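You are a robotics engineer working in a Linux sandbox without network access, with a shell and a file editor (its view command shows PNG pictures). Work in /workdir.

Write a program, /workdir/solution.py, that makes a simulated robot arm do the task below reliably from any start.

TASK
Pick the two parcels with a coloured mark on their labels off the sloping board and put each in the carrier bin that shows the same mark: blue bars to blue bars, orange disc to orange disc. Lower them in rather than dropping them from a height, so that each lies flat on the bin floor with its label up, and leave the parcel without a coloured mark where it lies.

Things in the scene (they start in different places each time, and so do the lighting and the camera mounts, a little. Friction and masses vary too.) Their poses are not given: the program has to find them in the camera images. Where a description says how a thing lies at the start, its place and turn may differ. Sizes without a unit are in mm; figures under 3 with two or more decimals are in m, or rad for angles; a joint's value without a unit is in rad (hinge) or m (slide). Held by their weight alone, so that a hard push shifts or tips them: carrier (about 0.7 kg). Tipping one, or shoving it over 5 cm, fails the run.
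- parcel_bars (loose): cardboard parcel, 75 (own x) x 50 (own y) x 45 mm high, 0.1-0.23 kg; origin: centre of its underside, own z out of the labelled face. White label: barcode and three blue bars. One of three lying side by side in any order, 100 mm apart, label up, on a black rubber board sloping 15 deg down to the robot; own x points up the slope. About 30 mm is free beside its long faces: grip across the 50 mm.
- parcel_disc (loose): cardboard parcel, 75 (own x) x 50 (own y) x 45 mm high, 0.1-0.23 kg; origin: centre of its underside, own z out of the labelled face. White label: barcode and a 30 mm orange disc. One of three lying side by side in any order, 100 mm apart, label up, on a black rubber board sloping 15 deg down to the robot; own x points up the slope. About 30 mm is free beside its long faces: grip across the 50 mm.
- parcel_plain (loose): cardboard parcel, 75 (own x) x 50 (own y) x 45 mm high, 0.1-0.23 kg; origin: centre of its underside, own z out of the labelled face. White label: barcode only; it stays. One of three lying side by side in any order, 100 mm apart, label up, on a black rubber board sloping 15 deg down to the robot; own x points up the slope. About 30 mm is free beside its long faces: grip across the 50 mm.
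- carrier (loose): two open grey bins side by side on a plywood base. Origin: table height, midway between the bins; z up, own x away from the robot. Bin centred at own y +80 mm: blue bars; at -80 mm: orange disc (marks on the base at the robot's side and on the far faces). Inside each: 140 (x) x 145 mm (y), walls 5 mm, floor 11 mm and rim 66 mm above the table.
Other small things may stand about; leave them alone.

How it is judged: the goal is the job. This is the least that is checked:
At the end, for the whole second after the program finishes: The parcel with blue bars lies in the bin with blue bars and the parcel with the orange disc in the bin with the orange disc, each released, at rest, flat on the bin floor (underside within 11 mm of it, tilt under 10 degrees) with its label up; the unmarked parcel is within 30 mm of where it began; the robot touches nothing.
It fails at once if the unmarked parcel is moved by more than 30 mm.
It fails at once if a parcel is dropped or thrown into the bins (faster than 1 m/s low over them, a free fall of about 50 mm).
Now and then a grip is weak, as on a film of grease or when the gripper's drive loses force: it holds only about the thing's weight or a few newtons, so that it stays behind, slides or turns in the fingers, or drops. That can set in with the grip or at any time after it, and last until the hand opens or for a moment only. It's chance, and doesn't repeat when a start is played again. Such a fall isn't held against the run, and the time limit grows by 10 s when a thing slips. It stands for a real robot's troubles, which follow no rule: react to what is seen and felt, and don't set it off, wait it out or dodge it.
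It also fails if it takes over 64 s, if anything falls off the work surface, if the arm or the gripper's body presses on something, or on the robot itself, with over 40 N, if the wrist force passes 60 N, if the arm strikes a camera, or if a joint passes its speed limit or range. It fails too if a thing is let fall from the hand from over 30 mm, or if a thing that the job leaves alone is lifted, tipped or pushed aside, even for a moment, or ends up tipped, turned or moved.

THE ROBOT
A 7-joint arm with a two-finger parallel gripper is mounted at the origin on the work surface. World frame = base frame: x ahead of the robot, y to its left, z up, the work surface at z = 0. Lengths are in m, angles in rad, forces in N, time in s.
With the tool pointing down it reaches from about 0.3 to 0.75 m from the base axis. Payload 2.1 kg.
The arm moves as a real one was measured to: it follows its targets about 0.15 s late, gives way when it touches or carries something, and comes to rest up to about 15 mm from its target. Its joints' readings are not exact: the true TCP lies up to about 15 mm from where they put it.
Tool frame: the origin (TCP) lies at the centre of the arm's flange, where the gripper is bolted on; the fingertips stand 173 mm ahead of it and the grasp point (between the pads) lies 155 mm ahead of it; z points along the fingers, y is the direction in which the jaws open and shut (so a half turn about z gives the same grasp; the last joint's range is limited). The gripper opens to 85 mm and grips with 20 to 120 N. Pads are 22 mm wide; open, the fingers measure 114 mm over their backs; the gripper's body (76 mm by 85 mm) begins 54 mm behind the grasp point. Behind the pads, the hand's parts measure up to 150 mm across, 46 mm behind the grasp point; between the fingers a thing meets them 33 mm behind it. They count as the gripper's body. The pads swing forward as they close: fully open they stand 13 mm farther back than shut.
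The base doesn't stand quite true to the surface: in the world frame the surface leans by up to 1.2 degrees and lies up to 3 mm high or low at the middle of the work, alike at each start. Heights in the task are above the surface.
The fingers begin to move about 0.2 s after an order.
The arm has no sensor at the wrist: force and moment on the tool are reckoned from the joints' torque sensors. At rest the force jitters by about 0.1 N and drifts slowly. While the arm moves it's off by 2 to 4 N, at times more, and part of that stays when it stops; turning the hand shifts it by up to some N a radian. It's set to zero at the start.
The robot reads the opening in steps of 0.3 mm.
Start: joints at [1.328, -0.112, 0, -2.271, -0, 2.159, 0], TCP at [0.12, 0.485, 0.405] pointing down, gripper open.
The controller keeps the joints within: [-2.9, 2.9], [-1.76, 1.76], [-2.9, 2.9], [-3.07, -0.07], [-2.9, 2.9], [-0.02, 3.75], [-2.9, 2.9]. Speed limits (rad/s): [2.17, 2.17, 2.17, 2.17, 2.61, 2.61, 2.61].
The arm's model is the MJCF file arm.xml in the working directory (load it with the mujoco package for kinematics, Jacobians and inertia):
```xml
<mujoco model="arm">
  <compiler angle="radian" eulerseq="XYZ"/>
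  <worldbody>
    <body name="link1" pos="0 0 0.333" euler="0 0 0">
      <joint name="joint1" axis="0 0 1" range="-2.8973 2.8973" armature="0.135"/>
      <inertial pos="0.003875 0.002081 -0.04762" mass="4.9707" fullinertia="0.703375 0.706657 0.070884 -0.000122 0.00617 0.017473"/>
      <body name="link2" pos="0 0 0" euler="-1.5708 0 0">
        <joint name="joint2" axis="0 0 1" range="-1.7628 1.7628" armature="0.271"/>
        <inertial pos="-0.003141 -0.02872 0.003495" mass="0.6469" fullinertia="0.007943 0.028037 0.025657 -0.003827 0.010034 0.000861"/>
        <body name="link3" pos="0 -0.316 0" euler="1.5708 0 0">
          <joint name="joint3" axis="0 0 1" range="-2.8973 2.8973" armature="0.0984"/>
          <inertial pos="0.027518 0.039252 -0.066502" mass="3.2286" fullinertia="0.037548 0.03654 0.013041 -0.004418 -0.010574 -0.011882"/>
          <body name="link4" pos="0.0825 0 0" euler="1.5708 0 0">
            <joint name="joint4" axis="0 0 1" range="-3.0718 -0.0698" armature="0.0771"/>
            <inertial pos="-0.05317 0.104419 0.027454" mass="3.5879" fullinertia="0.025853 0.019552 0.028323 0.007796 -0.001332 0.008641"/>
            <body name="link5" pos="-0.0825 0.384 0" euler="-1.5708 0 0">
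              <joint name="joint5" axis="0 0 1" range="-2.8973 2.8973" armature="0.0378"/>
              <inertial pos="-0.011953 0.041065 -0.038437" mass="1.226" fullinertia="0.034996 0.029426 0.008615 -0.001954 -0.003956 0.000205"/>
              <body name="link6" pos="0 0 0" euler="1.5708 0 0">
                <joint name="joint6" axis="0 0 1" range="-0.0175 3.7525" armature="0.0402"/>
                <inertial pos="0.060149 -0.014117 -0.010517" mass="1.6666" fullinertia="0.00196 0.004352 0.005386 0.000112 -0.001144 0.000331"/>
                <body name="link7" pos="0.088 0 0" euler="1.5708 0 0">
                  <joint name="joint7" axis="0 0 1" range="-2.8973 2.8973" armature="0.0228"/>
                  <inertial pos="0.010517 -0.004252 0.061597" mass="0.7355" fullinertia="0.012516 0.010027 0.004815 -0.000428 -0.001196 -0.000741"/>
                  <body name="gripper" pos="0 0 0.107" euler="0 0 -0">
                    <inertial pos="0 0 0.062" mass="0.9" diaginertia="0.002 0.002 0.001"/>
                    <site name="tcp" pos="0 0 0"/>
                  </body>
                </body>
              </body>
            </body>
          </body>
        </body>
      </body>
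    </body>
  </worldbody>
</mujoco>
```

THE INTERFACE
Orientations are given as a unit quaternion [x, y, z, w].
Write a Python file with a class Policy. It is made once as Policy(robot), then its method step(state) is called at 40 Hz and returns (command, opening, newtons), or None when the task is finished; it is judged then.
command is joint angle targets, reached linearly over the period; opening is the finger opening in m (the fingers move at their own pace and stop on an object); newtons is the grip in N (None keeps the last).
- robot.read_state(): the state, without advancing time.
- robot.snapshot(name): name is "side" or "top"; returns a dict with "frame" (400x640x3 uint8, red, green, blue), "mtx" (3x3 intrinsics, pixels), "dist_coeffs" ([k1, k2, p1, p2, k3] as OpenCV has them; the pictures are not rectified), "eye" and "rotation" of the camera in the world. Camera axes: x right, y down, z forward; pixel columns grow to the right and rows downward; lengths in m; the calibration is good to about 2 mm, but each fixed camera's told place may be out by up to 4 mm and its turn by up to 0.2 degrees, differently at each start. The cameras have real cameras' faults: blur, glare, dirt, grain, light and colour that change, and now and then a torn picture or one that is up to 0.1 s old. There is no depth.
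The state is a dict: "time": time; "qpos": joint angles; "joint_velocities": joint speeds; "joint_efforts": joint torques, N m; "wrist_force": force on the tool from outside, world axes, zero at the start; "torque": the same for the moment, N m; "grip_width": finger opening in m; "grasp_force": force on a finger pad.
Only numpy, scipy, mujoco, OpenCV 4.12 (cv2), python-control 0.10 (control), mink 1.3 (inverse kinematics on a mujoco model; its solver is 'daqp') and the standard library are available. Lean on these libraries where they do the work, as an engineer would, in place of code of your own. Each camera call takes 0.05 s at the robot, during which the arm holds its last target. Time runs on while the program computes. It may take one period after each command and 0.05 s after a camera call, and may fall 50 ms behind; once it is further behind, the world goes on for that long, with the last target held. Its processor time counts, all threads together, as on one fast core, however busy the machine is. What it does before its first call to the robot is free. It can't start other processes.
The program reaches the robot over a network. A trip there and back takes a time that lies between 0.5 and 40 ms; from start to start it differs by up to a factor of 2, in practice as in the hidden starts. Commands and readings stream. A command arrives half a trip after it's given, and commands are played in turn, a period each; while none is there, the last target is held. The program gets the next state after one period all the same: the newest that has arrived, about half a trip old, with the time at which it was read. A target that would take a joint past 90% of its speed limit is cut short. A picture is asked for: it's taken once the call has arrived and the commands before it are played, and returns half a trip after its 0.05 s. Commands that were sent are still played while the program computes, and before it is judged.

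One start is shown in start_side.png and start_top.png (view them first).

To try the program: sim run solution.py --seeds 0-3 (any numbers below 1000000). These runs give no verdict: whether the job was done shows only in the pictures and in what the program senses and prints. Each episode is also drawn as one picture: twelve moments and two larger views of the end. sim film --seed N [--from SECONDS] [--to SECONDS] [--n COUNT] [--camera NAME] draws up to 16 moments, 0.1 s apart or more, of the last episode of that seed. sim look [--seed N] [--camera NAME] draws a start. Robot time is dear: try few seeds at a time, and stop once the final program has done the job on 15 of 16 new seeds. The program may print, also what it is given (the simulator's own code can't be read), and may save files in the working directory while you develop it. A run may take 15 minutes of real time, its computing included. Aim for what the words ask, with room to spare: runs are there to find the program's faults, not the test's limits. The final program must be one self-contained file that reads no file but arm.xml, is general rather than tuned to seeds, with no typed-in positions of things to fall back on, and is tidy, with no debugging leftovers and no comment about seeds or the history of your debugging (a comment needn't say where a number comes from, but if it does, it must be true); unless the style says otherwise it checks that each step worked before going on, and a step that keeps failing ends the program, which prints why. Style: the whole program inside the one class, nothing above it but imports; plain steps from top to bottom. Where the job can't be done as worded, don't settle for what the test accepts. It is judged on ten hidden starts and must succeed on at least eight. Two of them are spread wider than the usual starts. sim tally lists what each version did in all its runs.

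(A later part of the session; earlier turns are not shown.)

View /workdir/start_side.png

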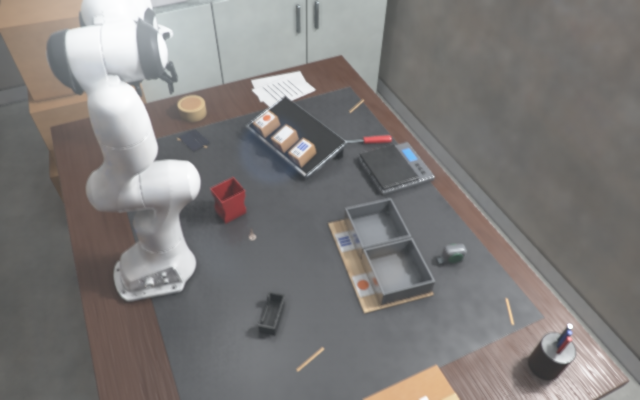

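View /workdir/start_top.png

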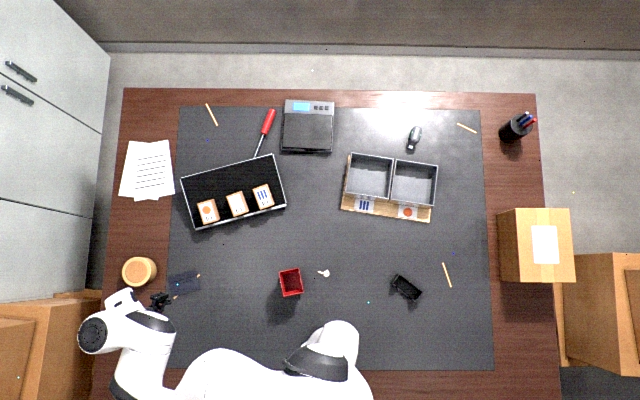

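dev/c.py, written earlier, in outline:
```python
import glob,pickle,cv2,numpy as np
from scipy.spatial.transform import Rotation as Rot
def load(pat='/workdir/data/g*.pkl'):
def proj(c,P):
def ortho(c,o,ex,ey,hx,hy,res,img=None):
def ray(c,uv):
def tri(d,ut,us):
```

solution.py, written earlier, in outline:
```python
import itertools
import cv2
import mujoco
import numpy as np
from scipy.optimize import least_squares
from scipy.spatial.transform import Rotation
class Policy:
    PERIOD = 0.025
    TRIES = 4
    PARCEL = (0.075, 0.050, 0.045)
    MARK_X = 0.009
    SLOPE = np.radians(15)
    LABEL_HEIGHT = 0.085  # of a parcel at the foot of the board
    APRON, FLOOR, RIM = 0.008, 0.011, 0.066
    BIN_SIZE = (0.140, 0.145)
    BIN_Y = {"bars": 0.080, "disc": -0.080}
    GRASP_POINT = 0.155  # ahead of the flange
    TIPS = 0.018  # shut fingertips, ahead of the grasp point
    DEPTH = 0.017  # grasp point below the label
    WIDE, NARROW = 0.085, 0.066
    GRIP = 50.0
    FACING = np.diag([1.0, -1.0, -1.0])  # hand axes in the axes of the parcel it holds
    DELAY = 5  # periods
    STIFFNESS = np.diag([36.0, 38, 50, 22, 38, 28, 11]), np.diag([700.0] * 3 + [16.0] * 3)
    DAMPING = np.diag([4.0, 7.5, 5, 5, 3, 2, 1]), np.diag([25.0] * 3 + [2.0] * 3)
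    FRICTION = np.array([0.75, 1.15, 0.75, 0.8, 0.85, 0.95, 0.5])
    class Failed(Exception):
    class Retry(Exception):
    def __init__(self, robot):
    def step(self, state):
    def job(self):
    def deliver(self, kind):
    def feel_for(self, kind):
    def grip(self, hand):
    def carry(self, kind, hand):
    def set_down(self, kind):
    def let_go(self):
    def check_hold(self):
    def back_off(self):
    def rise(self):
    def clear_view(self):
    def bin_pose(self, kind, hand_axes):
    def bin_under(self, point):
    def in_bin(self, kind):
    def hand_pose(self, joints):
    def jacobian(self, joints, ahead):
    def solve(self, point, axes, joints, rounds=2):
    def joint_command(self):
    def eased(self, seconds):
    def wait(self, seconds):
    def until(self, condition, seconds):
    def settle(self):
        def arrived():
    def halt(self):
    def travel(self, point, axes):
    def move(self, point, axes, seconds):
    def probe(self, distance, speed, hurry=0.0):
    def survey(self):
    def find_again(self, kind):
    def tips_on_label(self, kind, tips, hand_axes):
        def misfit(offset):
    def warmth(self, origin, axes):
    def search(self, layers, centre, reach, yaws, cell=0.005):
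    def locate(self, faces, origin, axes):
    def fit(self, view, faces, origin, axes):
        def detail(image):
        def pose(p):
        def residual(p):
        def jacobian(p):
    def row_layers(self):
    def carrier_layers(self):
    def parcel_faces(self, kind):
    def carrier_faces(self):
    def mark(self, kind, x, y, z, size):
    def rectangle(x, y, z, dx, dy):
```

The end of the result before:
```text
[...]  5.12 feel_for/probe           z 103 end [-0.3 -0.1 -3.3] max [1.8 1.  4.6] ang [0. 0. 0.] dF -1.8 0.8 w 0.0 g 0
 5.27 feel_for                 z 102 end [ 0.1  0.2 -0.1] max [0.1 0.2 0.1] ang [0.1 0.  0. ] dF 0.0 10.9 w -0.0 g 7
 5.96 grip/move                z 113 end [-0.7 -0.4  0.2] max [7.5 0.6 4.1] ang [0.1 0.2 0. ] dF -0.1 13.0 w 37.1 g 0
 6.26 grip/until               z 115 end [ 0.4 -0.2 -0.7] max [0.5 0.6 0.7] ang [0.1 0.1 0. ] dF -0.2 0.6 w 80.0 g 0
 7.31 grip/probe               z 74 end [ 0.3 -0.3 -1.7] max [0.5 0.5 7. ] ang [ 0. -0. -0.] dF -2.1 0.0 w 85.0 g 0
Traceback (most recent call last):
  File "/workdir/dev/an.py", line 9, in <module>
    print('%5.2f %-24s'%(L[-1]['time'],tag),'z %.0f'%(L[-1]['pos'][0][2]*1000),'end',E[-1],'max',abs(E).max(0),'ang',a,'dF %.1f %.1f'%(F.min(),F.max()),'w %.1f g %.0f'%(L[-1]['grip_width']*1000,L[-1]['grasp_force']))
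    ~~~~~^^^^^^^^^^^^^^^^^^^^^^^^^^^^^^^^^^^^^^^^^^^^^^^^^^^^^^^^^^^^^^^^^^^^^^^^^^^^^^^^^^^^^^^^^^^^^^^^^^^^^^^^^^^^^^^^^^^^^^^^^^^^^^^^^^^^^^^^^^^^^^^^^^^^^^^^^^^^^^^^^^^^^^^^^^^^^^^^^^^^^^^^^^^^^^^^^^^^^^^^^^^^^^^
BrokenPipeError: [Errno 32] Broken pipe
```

```bash
cd /workdir/dev; cat > tipdata.py <<'E'
from c import *
import sys
sys.path.insert(0,'/workdir')
def samples(pat='*'):
    S=[]
    for f in sorted(glob.glob('/workdir/data/run_%s.pkl'%pat)):
        D=pickle.load(open(f,'rb'));log=D['log']
        f32=lambda v:dict(v,image=v['image'].astype(np.float32))
        for T in D['tips']:
            i=next((i for i,l in enumerate(log) if l['time']>T['t']+1 and l['tag']=='grip' and l['grasp_force']>.25),None)
            if i is None or log[i]['time']>T['t']+6: continue
            P=T['pose'][1];w=log[i]['grip_width']+.0007;base=np.mean([l['torque'] for l in log[i-4:i]],0)
            m=np.mean([(l['torque']-base)@P[:,0] for l in log[i:i+2] if l['grasp_force']<8] or [0])
            y=-np.sign(m)*(w-.0497)/2
            truth=y-(log[i-1]['pos'][0]-T['tips'])@P[:,1]
            j=max(k for k in range(T['pic']) if len(D['pics'][k][1])==2)
            S.append(dict(T,truth=truth,atgrip=y,m=m,before=f32(D['pics'][j][1][1]),after=f32(D['pics'][T['pic']][1][0]),f=f))
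    return S
if __name__=='__main__':
    rows=[]
    for s in samples():
        P=s['pose'][1];print(s['f'][-26:],s['kind'],'fk %.1f'%((s['tips']-s['pose'][0])@P[:,1]*1e3),'seen %.1f truth %.1f atgrip %.1f m %.2f'%(s['r']@P[:,1]*1e3,s['truth']*1e3,s['atgrip']*1e3,s['m']))
        v=s['after'];u=proj(dict(v,R=v['axes']),s['seen']).round().astype(int);c=lambda v:v['image'][u[1]-22:u[1]+14,u[0]-18:u[0]+18]
        a=c(v);rows.append(cv2.resize((a/a.max())**.7*255,None,fx=10,fy=10,interpolation=cv2.INTER_CUBIC))
    rows+=[rows[0]*0]*(-len(rows)%5)
    save('/tmp/a.png',np.vstack([np.hstack(rows[i:i+5]) for i in range(0,len(rows),5)]))
    R=[]
    for f in sorted(glob.glob('/workdir/data/run_b*')):
        D=pickle.load(open(f,'rb'));v=D['pics'][-1][1]
        if len(v)==2: R.append(np.hstack([v[0]['image'][70:310,140:500],v[1]['image'][90:330,190:550]]).astype(np.float32))
    R+=[R[0]*0]*(len(R)%2)
    save('/tmp/b.png',np.vstack([np.hstack(R[i:i+2]) for i in range(0,len(R),2)]))
E
python tipdata.py
```

View /tmp/a.png

View /tmp/b.png

```text
_a_1799219809662436011.pkl bars fk -4.2 seen -15.0 truth -12.0 atgrip 2.8 m -0.53
_a_1799219809662436011.pkl disc fk -2.8 seen -6.0 truth -6.7 atgrip -8.8 m 0.83
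_a_1799219811633702983.pkl bars fk 2.3 seen 1.0 truth 1.9 atgrip -4.7 m 0.25
_a_1799219811633702983.pkl disc fk 9.1 seen 21.0 truth 7.8 atgrip -14.5 m 0.32
_b_1799219967536922021.pkl bars fk -2.6 seen -7.0 truth -0.0 atgrip -1.3 m 0.61
_b_1799219967536922021.pkl disc fk -2.7 seen -4.0 truth -2.9 atgrip -2.8 m 1.04
_b_1799219970889360771.pkl bars fk -0.1 seen -5.0 truth -6.2 atgrip -1.3 m 0.39
_b_1799219970889360771.pkl disc fk -0.0 seen -4.0 truth -7.7 atgrip -3.5 m 0.50
_b_1799219971089356139.pkl bars fk -0.1 seen -1.0 truth -0.2 atgrip 0.6 m -0.42
_b_1799219971089356139.pkl disc fk -0.4 seen 6.0 truth 7.5 atgrip 1.3 m -0.49
_b_1799219971848582264.pkl bars fk 0.5 seen -5.0 truth -11.0 atgrip -5.9 m 0.64
_b_1799219971848582264.pkl disc fk 0.5 seen -8.0 truth -12.5 atgrip -4.3 m 0.31
_b_1799219987713284718.pkl bars fk -0.6 seen 2.0 truth 7.3 atgrip 5.1 m -0.48
_b_1799219987713284718.pkl disc fk 0.3 seen 2.0 truth 8.7 atgrip 6.6 m -0.43
_b_1799219990880491539.pkl bars fk 0.3 seen -7.0 truth -9.9 atgrip -2.8 m 0.54
_b_1799219990880491539.pkl disc fk 0.3 seen -10.0 truth -8.8 atgrip 1.3 m -0.39
```

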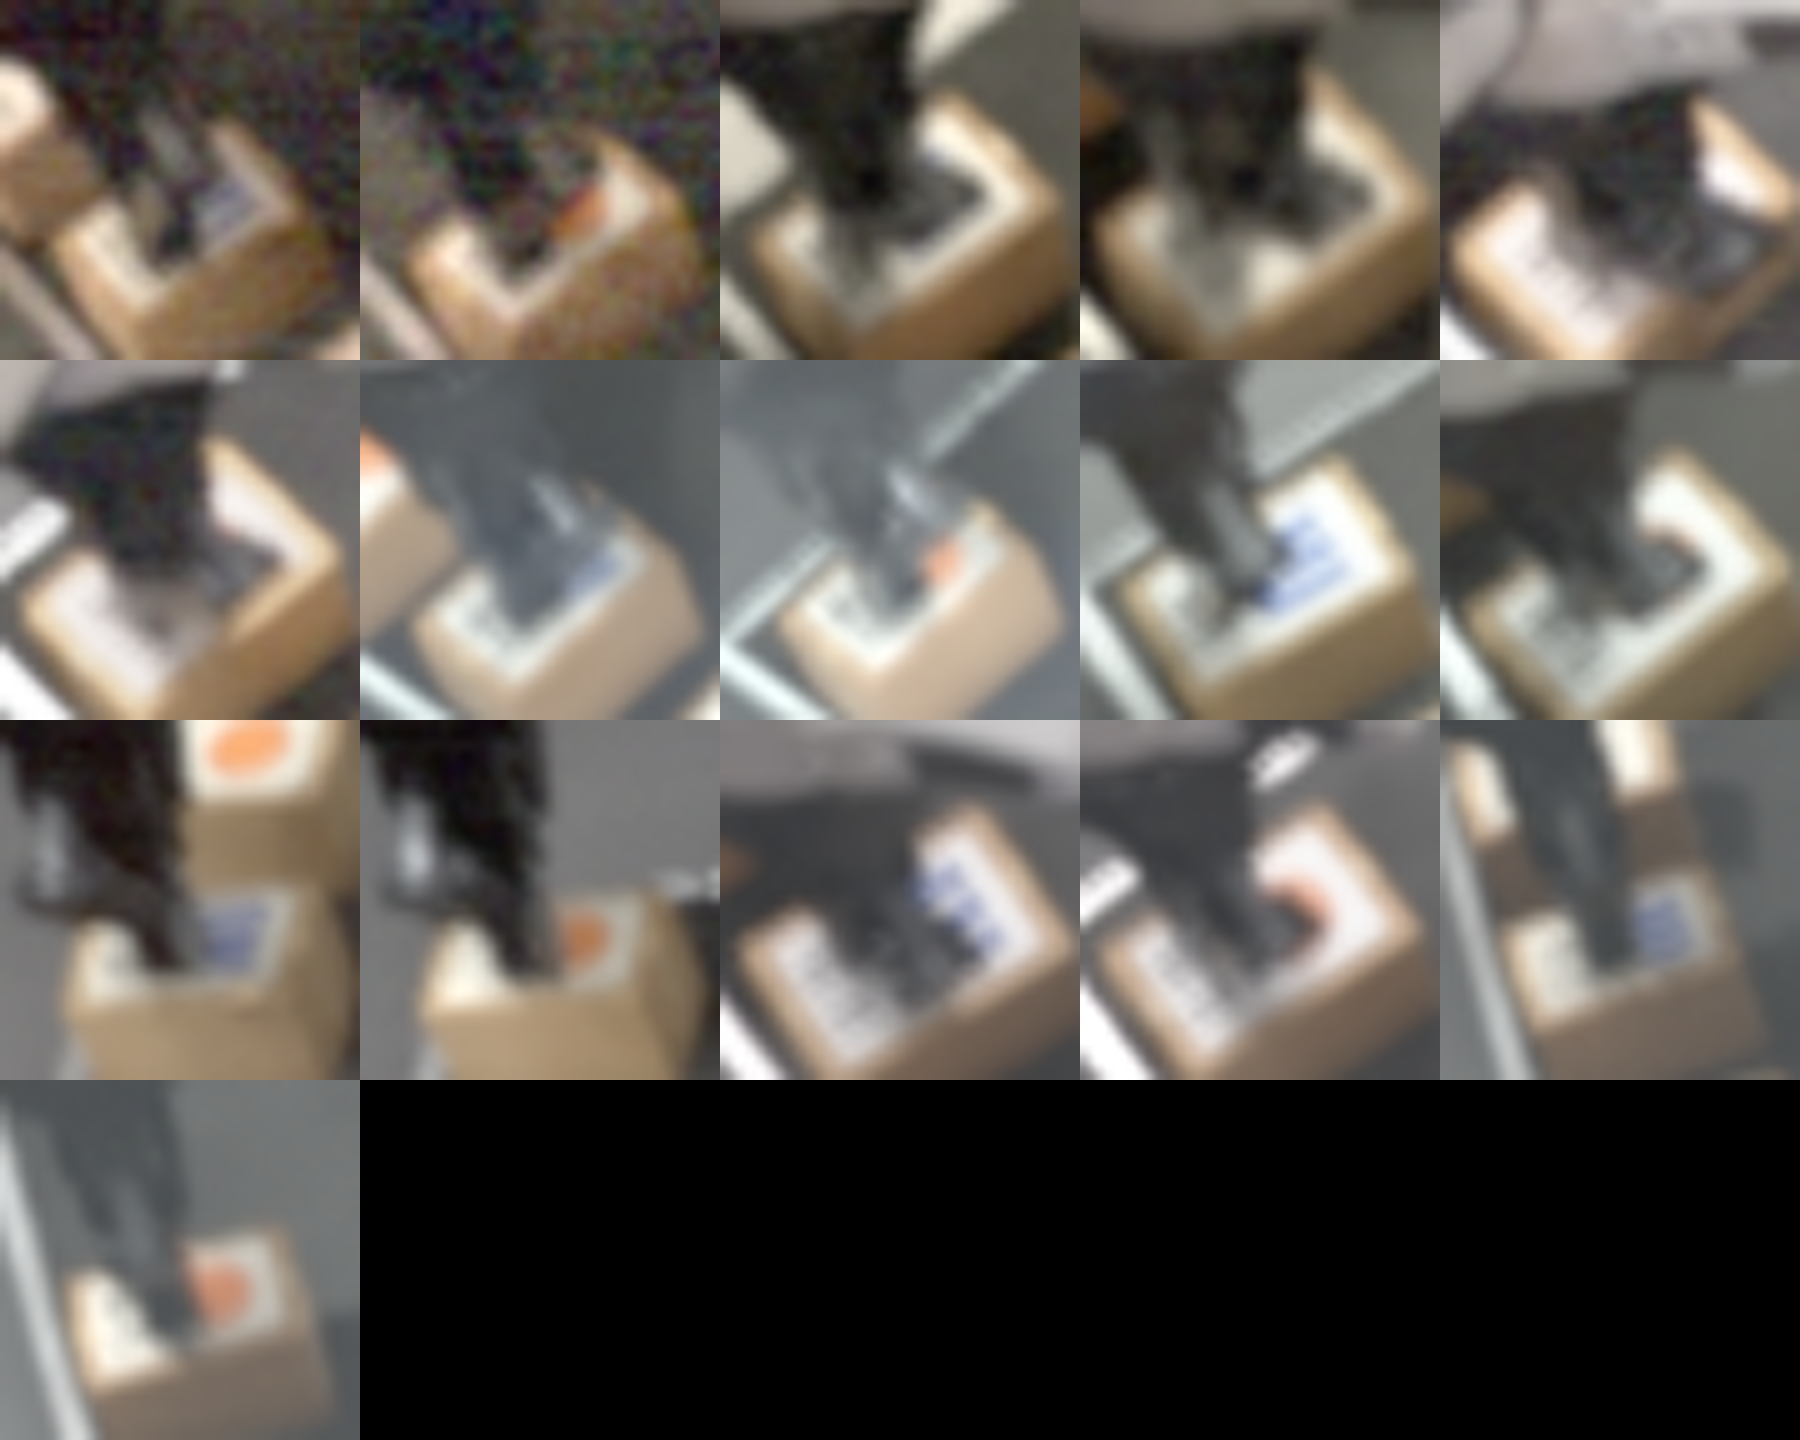

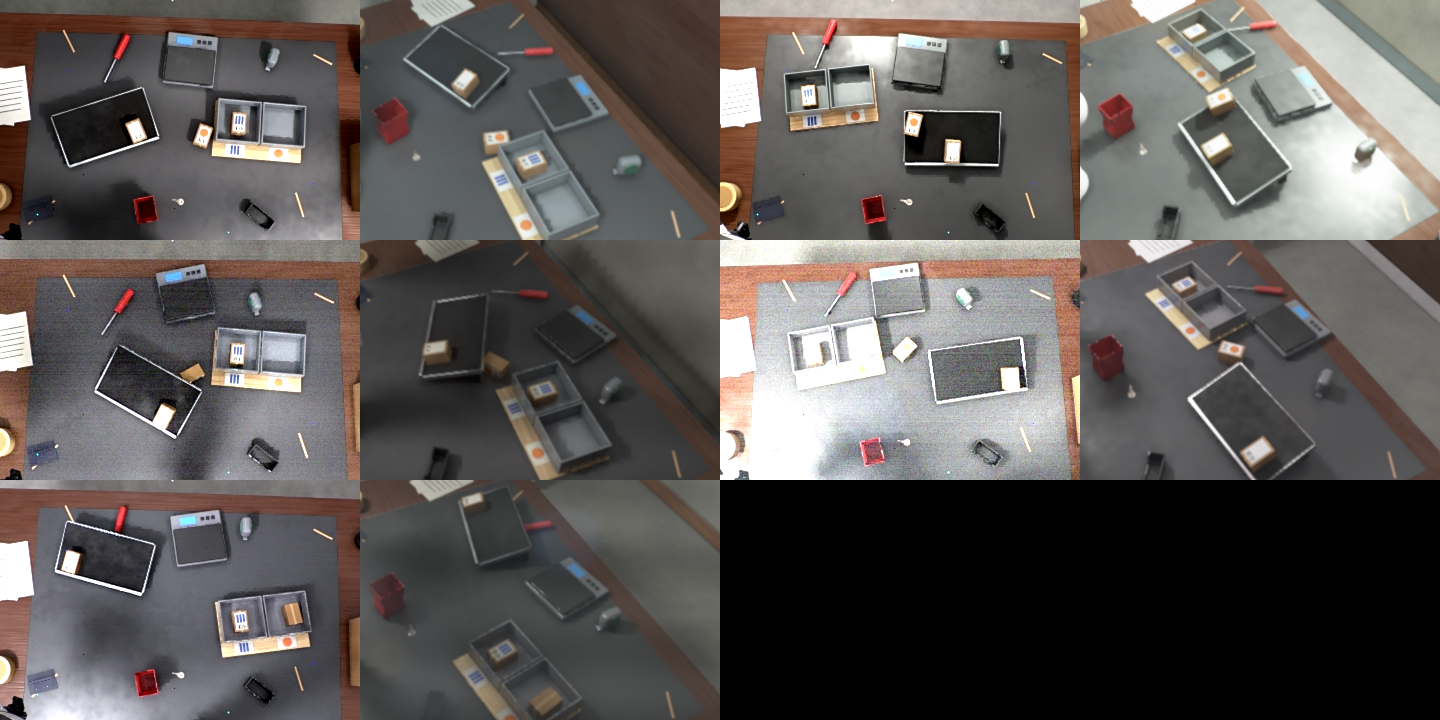

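```bash
cd /workdir/dev; cat > slips.py <<'E'
from c import *
import sys
np.set_printoptions(precision=1,suppress=True,linewidth=200)
for f in sorted(glob.glob('/workdir/data/run_%s*.pkl'%sys.argv[1])):
    log=pickle.load(open(f,'rb'))['log'];last=-9
    for i,l in enumerate(log):
        if l['tag'].startswith(('carry','set_down/se','set_down/pr')) and (abs(l['grasp_force']-log[i-1]['grasp_force'])>3 or abs(l['grip_width']-log[i-1]['grip_width'])>.0005) and i>last+60:
            last=i;print(f)
            for k in log[i-3:i+45:int(sys.argv[2])]: print('  %.2f %-20s w %.1f g %.1f'%(k['time'],k['tag'],k['grip_width']*1e3,k['grasp_force']),k['pos'][0]*1000,k['wrist_force'])
E
python slips.py a 1
```

```text
/workdir/data/run_a_1799219811633702983.pkl
  9.91 carry/move           w 49.3 g 53.6 [513.8 -89.3  75.1] [-0.1 -0.9 -1.5]
  9.93 carry/move           w 49.3 g 53.6 [513.8 -89.6  75.1] [ 0.2  0.9 -1.4]
  9.96 carry/move           w 49.3 g 53.6 [513.6 -90.2  75.1] [-0.   1.4 -2.4]
  9.98 carry/move           w 49.3 g 39.3 [513.5 -91.5  75.3] [ 0.1  1.3 -3.5]
  10.01 carry/move           w 49.6 g 34.5 [513.5 -93.3  75.8] [ 0.3  0.4 -3.4]
  10.03 carry/move           w 49.6 g 32.5 [513.5 -95.4  76.8] [ 0.3 -0.3 -3.8]
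  10.06 carry/move           w 49.6 g 31.8 [513.3 -97.3  78.3] [-0.2 -0.5 -4.6]
  10.08 carry/move           w 49.6 g 31.5 [513.1 -99.   80.3] [-0.2 -0.8 -5.4]
  10.11 carry/move           w 49.6 g 31.4 [ 512.8 -100.4   83.1] [ 0.3 -1.  -5.5]
  10.13 carry/move           w 49.6 g 31.4 [ 512.6 -101.5   86.6] [ 0.  -1.7 -4.7]
  10.16 carry/move           w 49.6 g 31.3 [ 512.4 -102.3   90.8] [ 0.8 -2.  -4.5]
  10.18 carry/move           w 49.6 g 31.3 [ 512.1 -102.8   95.8] [ 0.7 -2.  -4.5]
  10.21 carry/move           w 49.6 g 31.3 [ 511.7 -103.   101.5] [ 0.3 -2.2 -4.7]
  10.23 carry/move           w 49.6 g 31.3 [ 511.1 -103.   107.5] [ 0.4 -3.  -4.3]
  10.26 carry/move           w 49.6 g 31.3 [ 510.3 -102.7  114. ] [ 0.7 -3.1 -3.9]
  10.28 carry/move           w 49.6 g 31.3 [ 509.3 -102.5  120.7] [ 0.8 -1.7 -3.1]
  10.31 carry/move           w 49.6 g 31.3 [ 508.  -102.7  127.4] [ 0.7  0.4 -3.1]
  10.33 carry/move           w 49.6 g 31.3 [ 506.4 -103.5  134. ] [ 0.7  0.8 -2.4]
  10.36 carry/move           w 49.6 g 31.3 [ 504.3 -105.   140.2] [ 0.6 -0.7 -2.2]
  10.38 carry/move           w 49.6 g 31.3 [ 502. -107.  146.] [ 0.1 -0.9 -2.5]
  10.41 carry/move           w 49.6 g 31.3 [ 499.4 -109.1  151.3] [-0.3 -1.3 -2.2]
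  10.43 carry/move           w 49.6 g 31.3 [ 496.9 -111.   155.8] [-1.7 -2.6 -1.4]
  10.46 carry/move           w 49.6 g 31.3 [ 494.5 -112.   159.6] [-2.6 -4.4 -0.5]
  10.48 carry/move           w 49.6 g 31.3 [ 492.4 -112.   162.6] [-2.3 -5.  -0.6]
  10.51 carry/move           w 49.6 g 31.3 [ 490.7 -110.8  164.8] [-1.7 -4.2  0.2]
  10.53 carry/move           w 49.6 g 31.3 [ 489.4 -108.7  166.1] [-1.  -3.1 -0. ]
  10.56 carry/move           w 49.6 g 31.3 [ 488.4 -106.   166.5] [-0.9 -2.2 -0.3]
  10.58 carry/move           w 49.6 g 31.3 [ 487.5 -102.9  166.1] [-0.3 -1.6 -0. ]
  10.61 carry/move           w 49.6 g 31.3 [486.5 -99.6 164.9] [-0.1 -1.3 -0.4]
  10.63 carry/move           w 49.6 g 31.3 [485.5 -96.5 163.1] [-0.2 -1.4 -1.4]
  10.66 carry/move           w 49.6 g 31.4 [484.3 -93.5 161. ] [ 0.4 -0.9 -2. ]
  10.68 carry/move           w 49.6 g 31.4 [483.2 -90.9 158.8] [-0.1 -0.9 -3.1]
  10.71 carry/move           w 49.6 g 31.4 [482.3 -88.8 156.7] [-0.1 -1.1 -3.1]
  10.73 carry/move           w 49.6 g 31.4 [481.7 -87.2 154.9] [-0.  -1.1 -3.9]
  10.76 carry/move           w 49.6 g 31.4 [481.4 -85.9 153.5] [ 0.3 -1.6 -3.6]
  10.78 carry/move           w 49.6 g 31.4 [481.2 -84.9 152.5] [ 0.  -2.4 -3. ]
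  10.81 carry/move           w 49.6 g 31.4 [481.  -83.8 151.7] [ 0.  -3.3 -2.8]
  10.83 carry/move           w 49.6 g 31.4 [481.2 -82.5 151.3] [-0.8 -3.4 -2.7]
  10.86 carry/move           w 49.6 g 31.4 [481.5 -80.7 151.1] [-0.7 -4.3 -2.7]
  10.88 carry/move           w 49.6 g 31.4 [482.4 -78.  151.3] [-1.5 -5.6 -2.7]
  10.91 carry/move           w 49.6 g 31.3 [483.6 -74.2 151.6] [-1.4 -6.5 -1.9]
  10.93 carry/move           w 49.6 g 31.3 [485.2 -68.7 152. ] [-1.  -7.5 -1.2]
  10.96 carry/move           w 49.6 g 31.3 [487.  -61.6 152.2] [-0.8 -6.  -2.1]
  10.98 carry/move           w 49.6 g 31.3 [488.9 -52.9 152.3] [ 0.  -5.3 -2. ]
  11.01 carry/move           w 49.6 g 31.3 [490.7 -43.1 152.1] [ 0.9 -4.6 -2.5]
  11.03 carry/move           w 49.6 g 31.3 [492.5 -32.5 151.9] [ 0.2 -4.2 -2.7]
  11.06 carry/move           w 49.6 g 31.3 [494.2 -21.4 151.6] [-0.4 -3.  -1.3]
  11.08 carry/move           w 49.6 g 31.3 [495.9 -10.1 151.2] [ 0.8 -2.2 -2.8]
```

```bash
cd /workdir/dev; cat > tipopt.py <<'E'
from tipdata import *
import itertools,os
os.chdir('/workdir')
from solution import Policy as Pc
from scipy.optimize import minimize
np.set_printoptions(precision=1,suppress=True,linewidth=200)
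cv2.setNumThreads(1)
S=samples();N=14;W=2*N+1
for s in S:
    s['low']=np.round(Pc.project(s['after'],s['seen'])).astype(int)-N;l=s['low']
    s['A'],s['B']=(s[k]['image'][l[1]:l[1]+W,l[0]:l[0]+W] for k in('before','after'))
def parts(p):
    # bars: (half width x, y0,h0,r0, y1,h1,r1)
    tx,ty,ey,eh,er,fx,ky,kh,kr,kx,br,bh,sx,sh=p
    def bar(x,pts): return np.array([[a*x,y,-h] for a in(-1,1) for y,h in pts])
    out=[bar(tx,[(-ty,0),(ty,0),(ty,38),(-ty,38)])]
    for s in(-1,1):
        out.append(bar(fx,[(s*ty,18),(0,40),(0,50),(s*(ey+er),eh+er/2),(s*(ey+er/2),eh-er)]))
        out.append(bar(kx,[(s*(ey+er/2),eh-er),(s*(ey-er),eh+er),(s*(ky+kr),kh-kr/2),(s*(ky+kr/2),kh+kr),(s*30,kh+15)]))
    out.append(bar(sx,[(-14,sh),(14,sh),(20,100),(-20,100)]))
    a=np.linspace(0,2*np.pi,12,endpoint=False)
    out.append(np.array([[br*np.cos(t),br*np.sin(t),-h] for t in a for h in(bh,170)]))
    return [o/1000 for o in out]
def cover(s,PP,off):
    paint=np.zeros((4*W,4*W),np.uint8);o=s['seen']+s['pose'][1][:,:2]@off/1000
    uv=(Pc.project(s['after'],o+np.vstack(PP)@s['ax'].T)-s['low'])*4+1.5
    for u in np.split(np.round(uv*16).astype(np.int32),np.cumsum([len(x) for x in PP])[:-1]): cv2.fillConvexPoly(paint,cv2.convexHull(u),255,shift=4)
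    return cv2.resize(paint,(W,W),interpolation=cv2.INTER_AREA)/255
def cost(s,PP,off,mode,show=None):
    c0=cover(s,PP,np.array(off,float));c=np.repeat(cv2.GaussianBlur(c0,(0,0),1.).ravel(),3);A=s['A'].ravel();B=s['B'].ravel()
    X=[A*(1-c),1-c,c]
    if mode>=1:X.append(A*(1-c)*np.repeat(cv2.GaussianBlur(c0,(0,0),3.).ravel(),3))
    X=np.array(X).T;k=np.linalg.solve(X.T@X+1e-6*np.eye(X.shape[1]),X.T@B);r=(B-X@k)/B.std()
    if show is not None: show.append(np.hstack([s['B'],(X@k).reshape(W,W,3)])/s['B'].max()*255)
    if mode==2: return np.mean(np.sqrt(r*r+.04))
    return np.mean(r*r)
def best(s,PP,mode):
    o=np.zeros(2)
    for st in(np.arange(-20,21,4),np.arange(-3,4)): o=min((o+d for d in itertools.product(st,st)),key=lambda d:cost(s,PP,d,mode))
    return o
def report(p,mode):
    PP=parts(p);O=np.array([best(s,PP,mode) for s in S]);e=O[:,1]-[s['truth']*1e3 for s in S];print(mode,'x',O[:,0],'\n  ey',e,'rms %.1f mean %.1f'%(np.sqrt(np.mean(e**2)),e.mean()));return O
if __name__=='__main__':
  p=np.array([11,7,32,51,6,13,55,88,7,12,38,95,19,45.])
  for mode in(0,1,2): O=report(p,mode)
  mode=2;p0=p.copy()
  for it in range(3):
    f=lambda p:sum(cost(s,parts(p),(o[0],s['truth']*1e3),mode) for s,o in zip(S,O))+2e-4*((p-p0)**2).sum()
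    cur=f(p)
    for step in(4,2,2,1):
      for i in range(1,len(p)):
        for d in(step,-step):
            q=p.copy();q[i]+=d;v=f(q)
            if v<cur:p,cur=q,v;break
    print(p,cur);O=report(p,mode)
  for m in(0,1):report(p,m)
  sh=[]
  for s,o in zip(S,O):cost(s,parts(p),o,mode,sh)
  sh+=[sh[0]*0]*(-len(sh)%4)
  save('/tmp/a.png',cv2.resize(np.vstack([np.hstack(sh[i:i+4]) for i in range(0,len(sh),4)]).astype(np.float32),None,fx=8,fy=8,interpolation=cv2.INTER_CUBIC))
E
OMP_NUM_THREADS=1 python tipopt.py
```

View /tmp/a.png

```text
0 x [ -7. -10. -17. -11.  -9. -12.  -4.  -3. -11. -12.  -4.   0.  -8. -11.   0.   0.] 
  ey [-2.   0.7  2.1 10.2  4.   1.9  2.2  4.7  1.2  0.5  8.   6.5 -0.3 -3.7 13.9 -5.2] rms 5.6 mean 2.8
1 x [ -5.  -9. -15.  -9.  -9. -12.  -2.  -3. -11. -11.  -4.   0.  -8. -11.   7.  -1.] 
  ey [-1.   2.7  1.1  5.2  4.   0.9  3.2  4.7  0.2 -0.5  7.   5.5 -2.3 -3.7 12.9 -4.2] rms 4.8 mean 2.2
2 x [ -5. -10. -16.  -8.  -9. -12.  -2.  -3. -11. -11.  -6.  -1.  -8. -10.   7.   0.] 
  ey [-1.  -0.3  2.1  5.2  3.   1.9  3.2  4.7  0.2 -0.5  9.   5.5 -2.3 -2.7  8.9 -6.2] rms 4.5 mean 1.9
[ 11.   5.  31.  55.   4.  10.  54.  85.   5.  10.  34. 101.  13.  46.] 6.548690159349788
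2 x [ -5. -10. -13.  -7.  -8. -10.  -4.  -4. -11.  -9.  -2.   1.  -8. -10.   3.  -2.] 
  ey [-2.  -1.3 -0.9  1.2 -4.  -1.1  1.2  2.7 -1.8 -3.5  3.   1.5 -5.3 -4.7  1.9 -6.2] rms 3.1 mean -1.2
[ 11.   6.  30.  55.   5.   9.  53.  83.   5.  10.  34. 103.  12.  47.] 6.405624391488197
2 x [ -4.  -9. -13.  -6.  -8. -10.  -2.  -3. -11.  -9.  -1.   2.  -8. -10.   1.  -2.] 
  ey [-1.  -0.3  0.1  1.2 -4.  -1.1  3.2  3.7 -0.8 -3.5  3.   1.5 -6.3 -4.7  1.9 -7.2] rms 3.4 mean -0.9
[ 11.   5.  31.  53.   4.   9.  53.  83.   5.   9.  33. 102.  12.  46.] 6.3847083330328065
2 x [ -5.  -9. -13.  -6.  -8.  -9.  -3.  -3. -11.  -9.  -1.   3.  -8.  -9.   1.  -3.] 
  ey [-2.  -1.3 -0.9  1.2 -4.  -1.1  2.2  2.7 -2.8 -2.5  3.  -0.5 -6.3 -4.7  1.9 -5.2] rms 3.1 mean -1.3
0 x [ -7. -10. -13.  -7.  -8. -10.  -6.  -4. -11. -10.  -1.   4.  -8. -10.  -1.  -2.] 
  ey [-2.  -1.3  0.1  4.2 -4.  -1.1  0.2  2.7 -2.8 -3.5  3.   0.5 -6.3 -5.7  2.9 -6.2] rms 3.5 mean -1.2
1 x [ -5.  -9. -13.  -6.  -8. -10.  -4.  -4. -11.  -9.  -1.   4.  -8. -10.   3.  -2.] 
  ey [-2.   0.7 -0.9  1.2 -4.  -1.1  1.2  2.7 -2.8 -4.5  3.   0.5 -6.3 -5.7  1.9 -8.2] rms 3.6 mean -1.5
```

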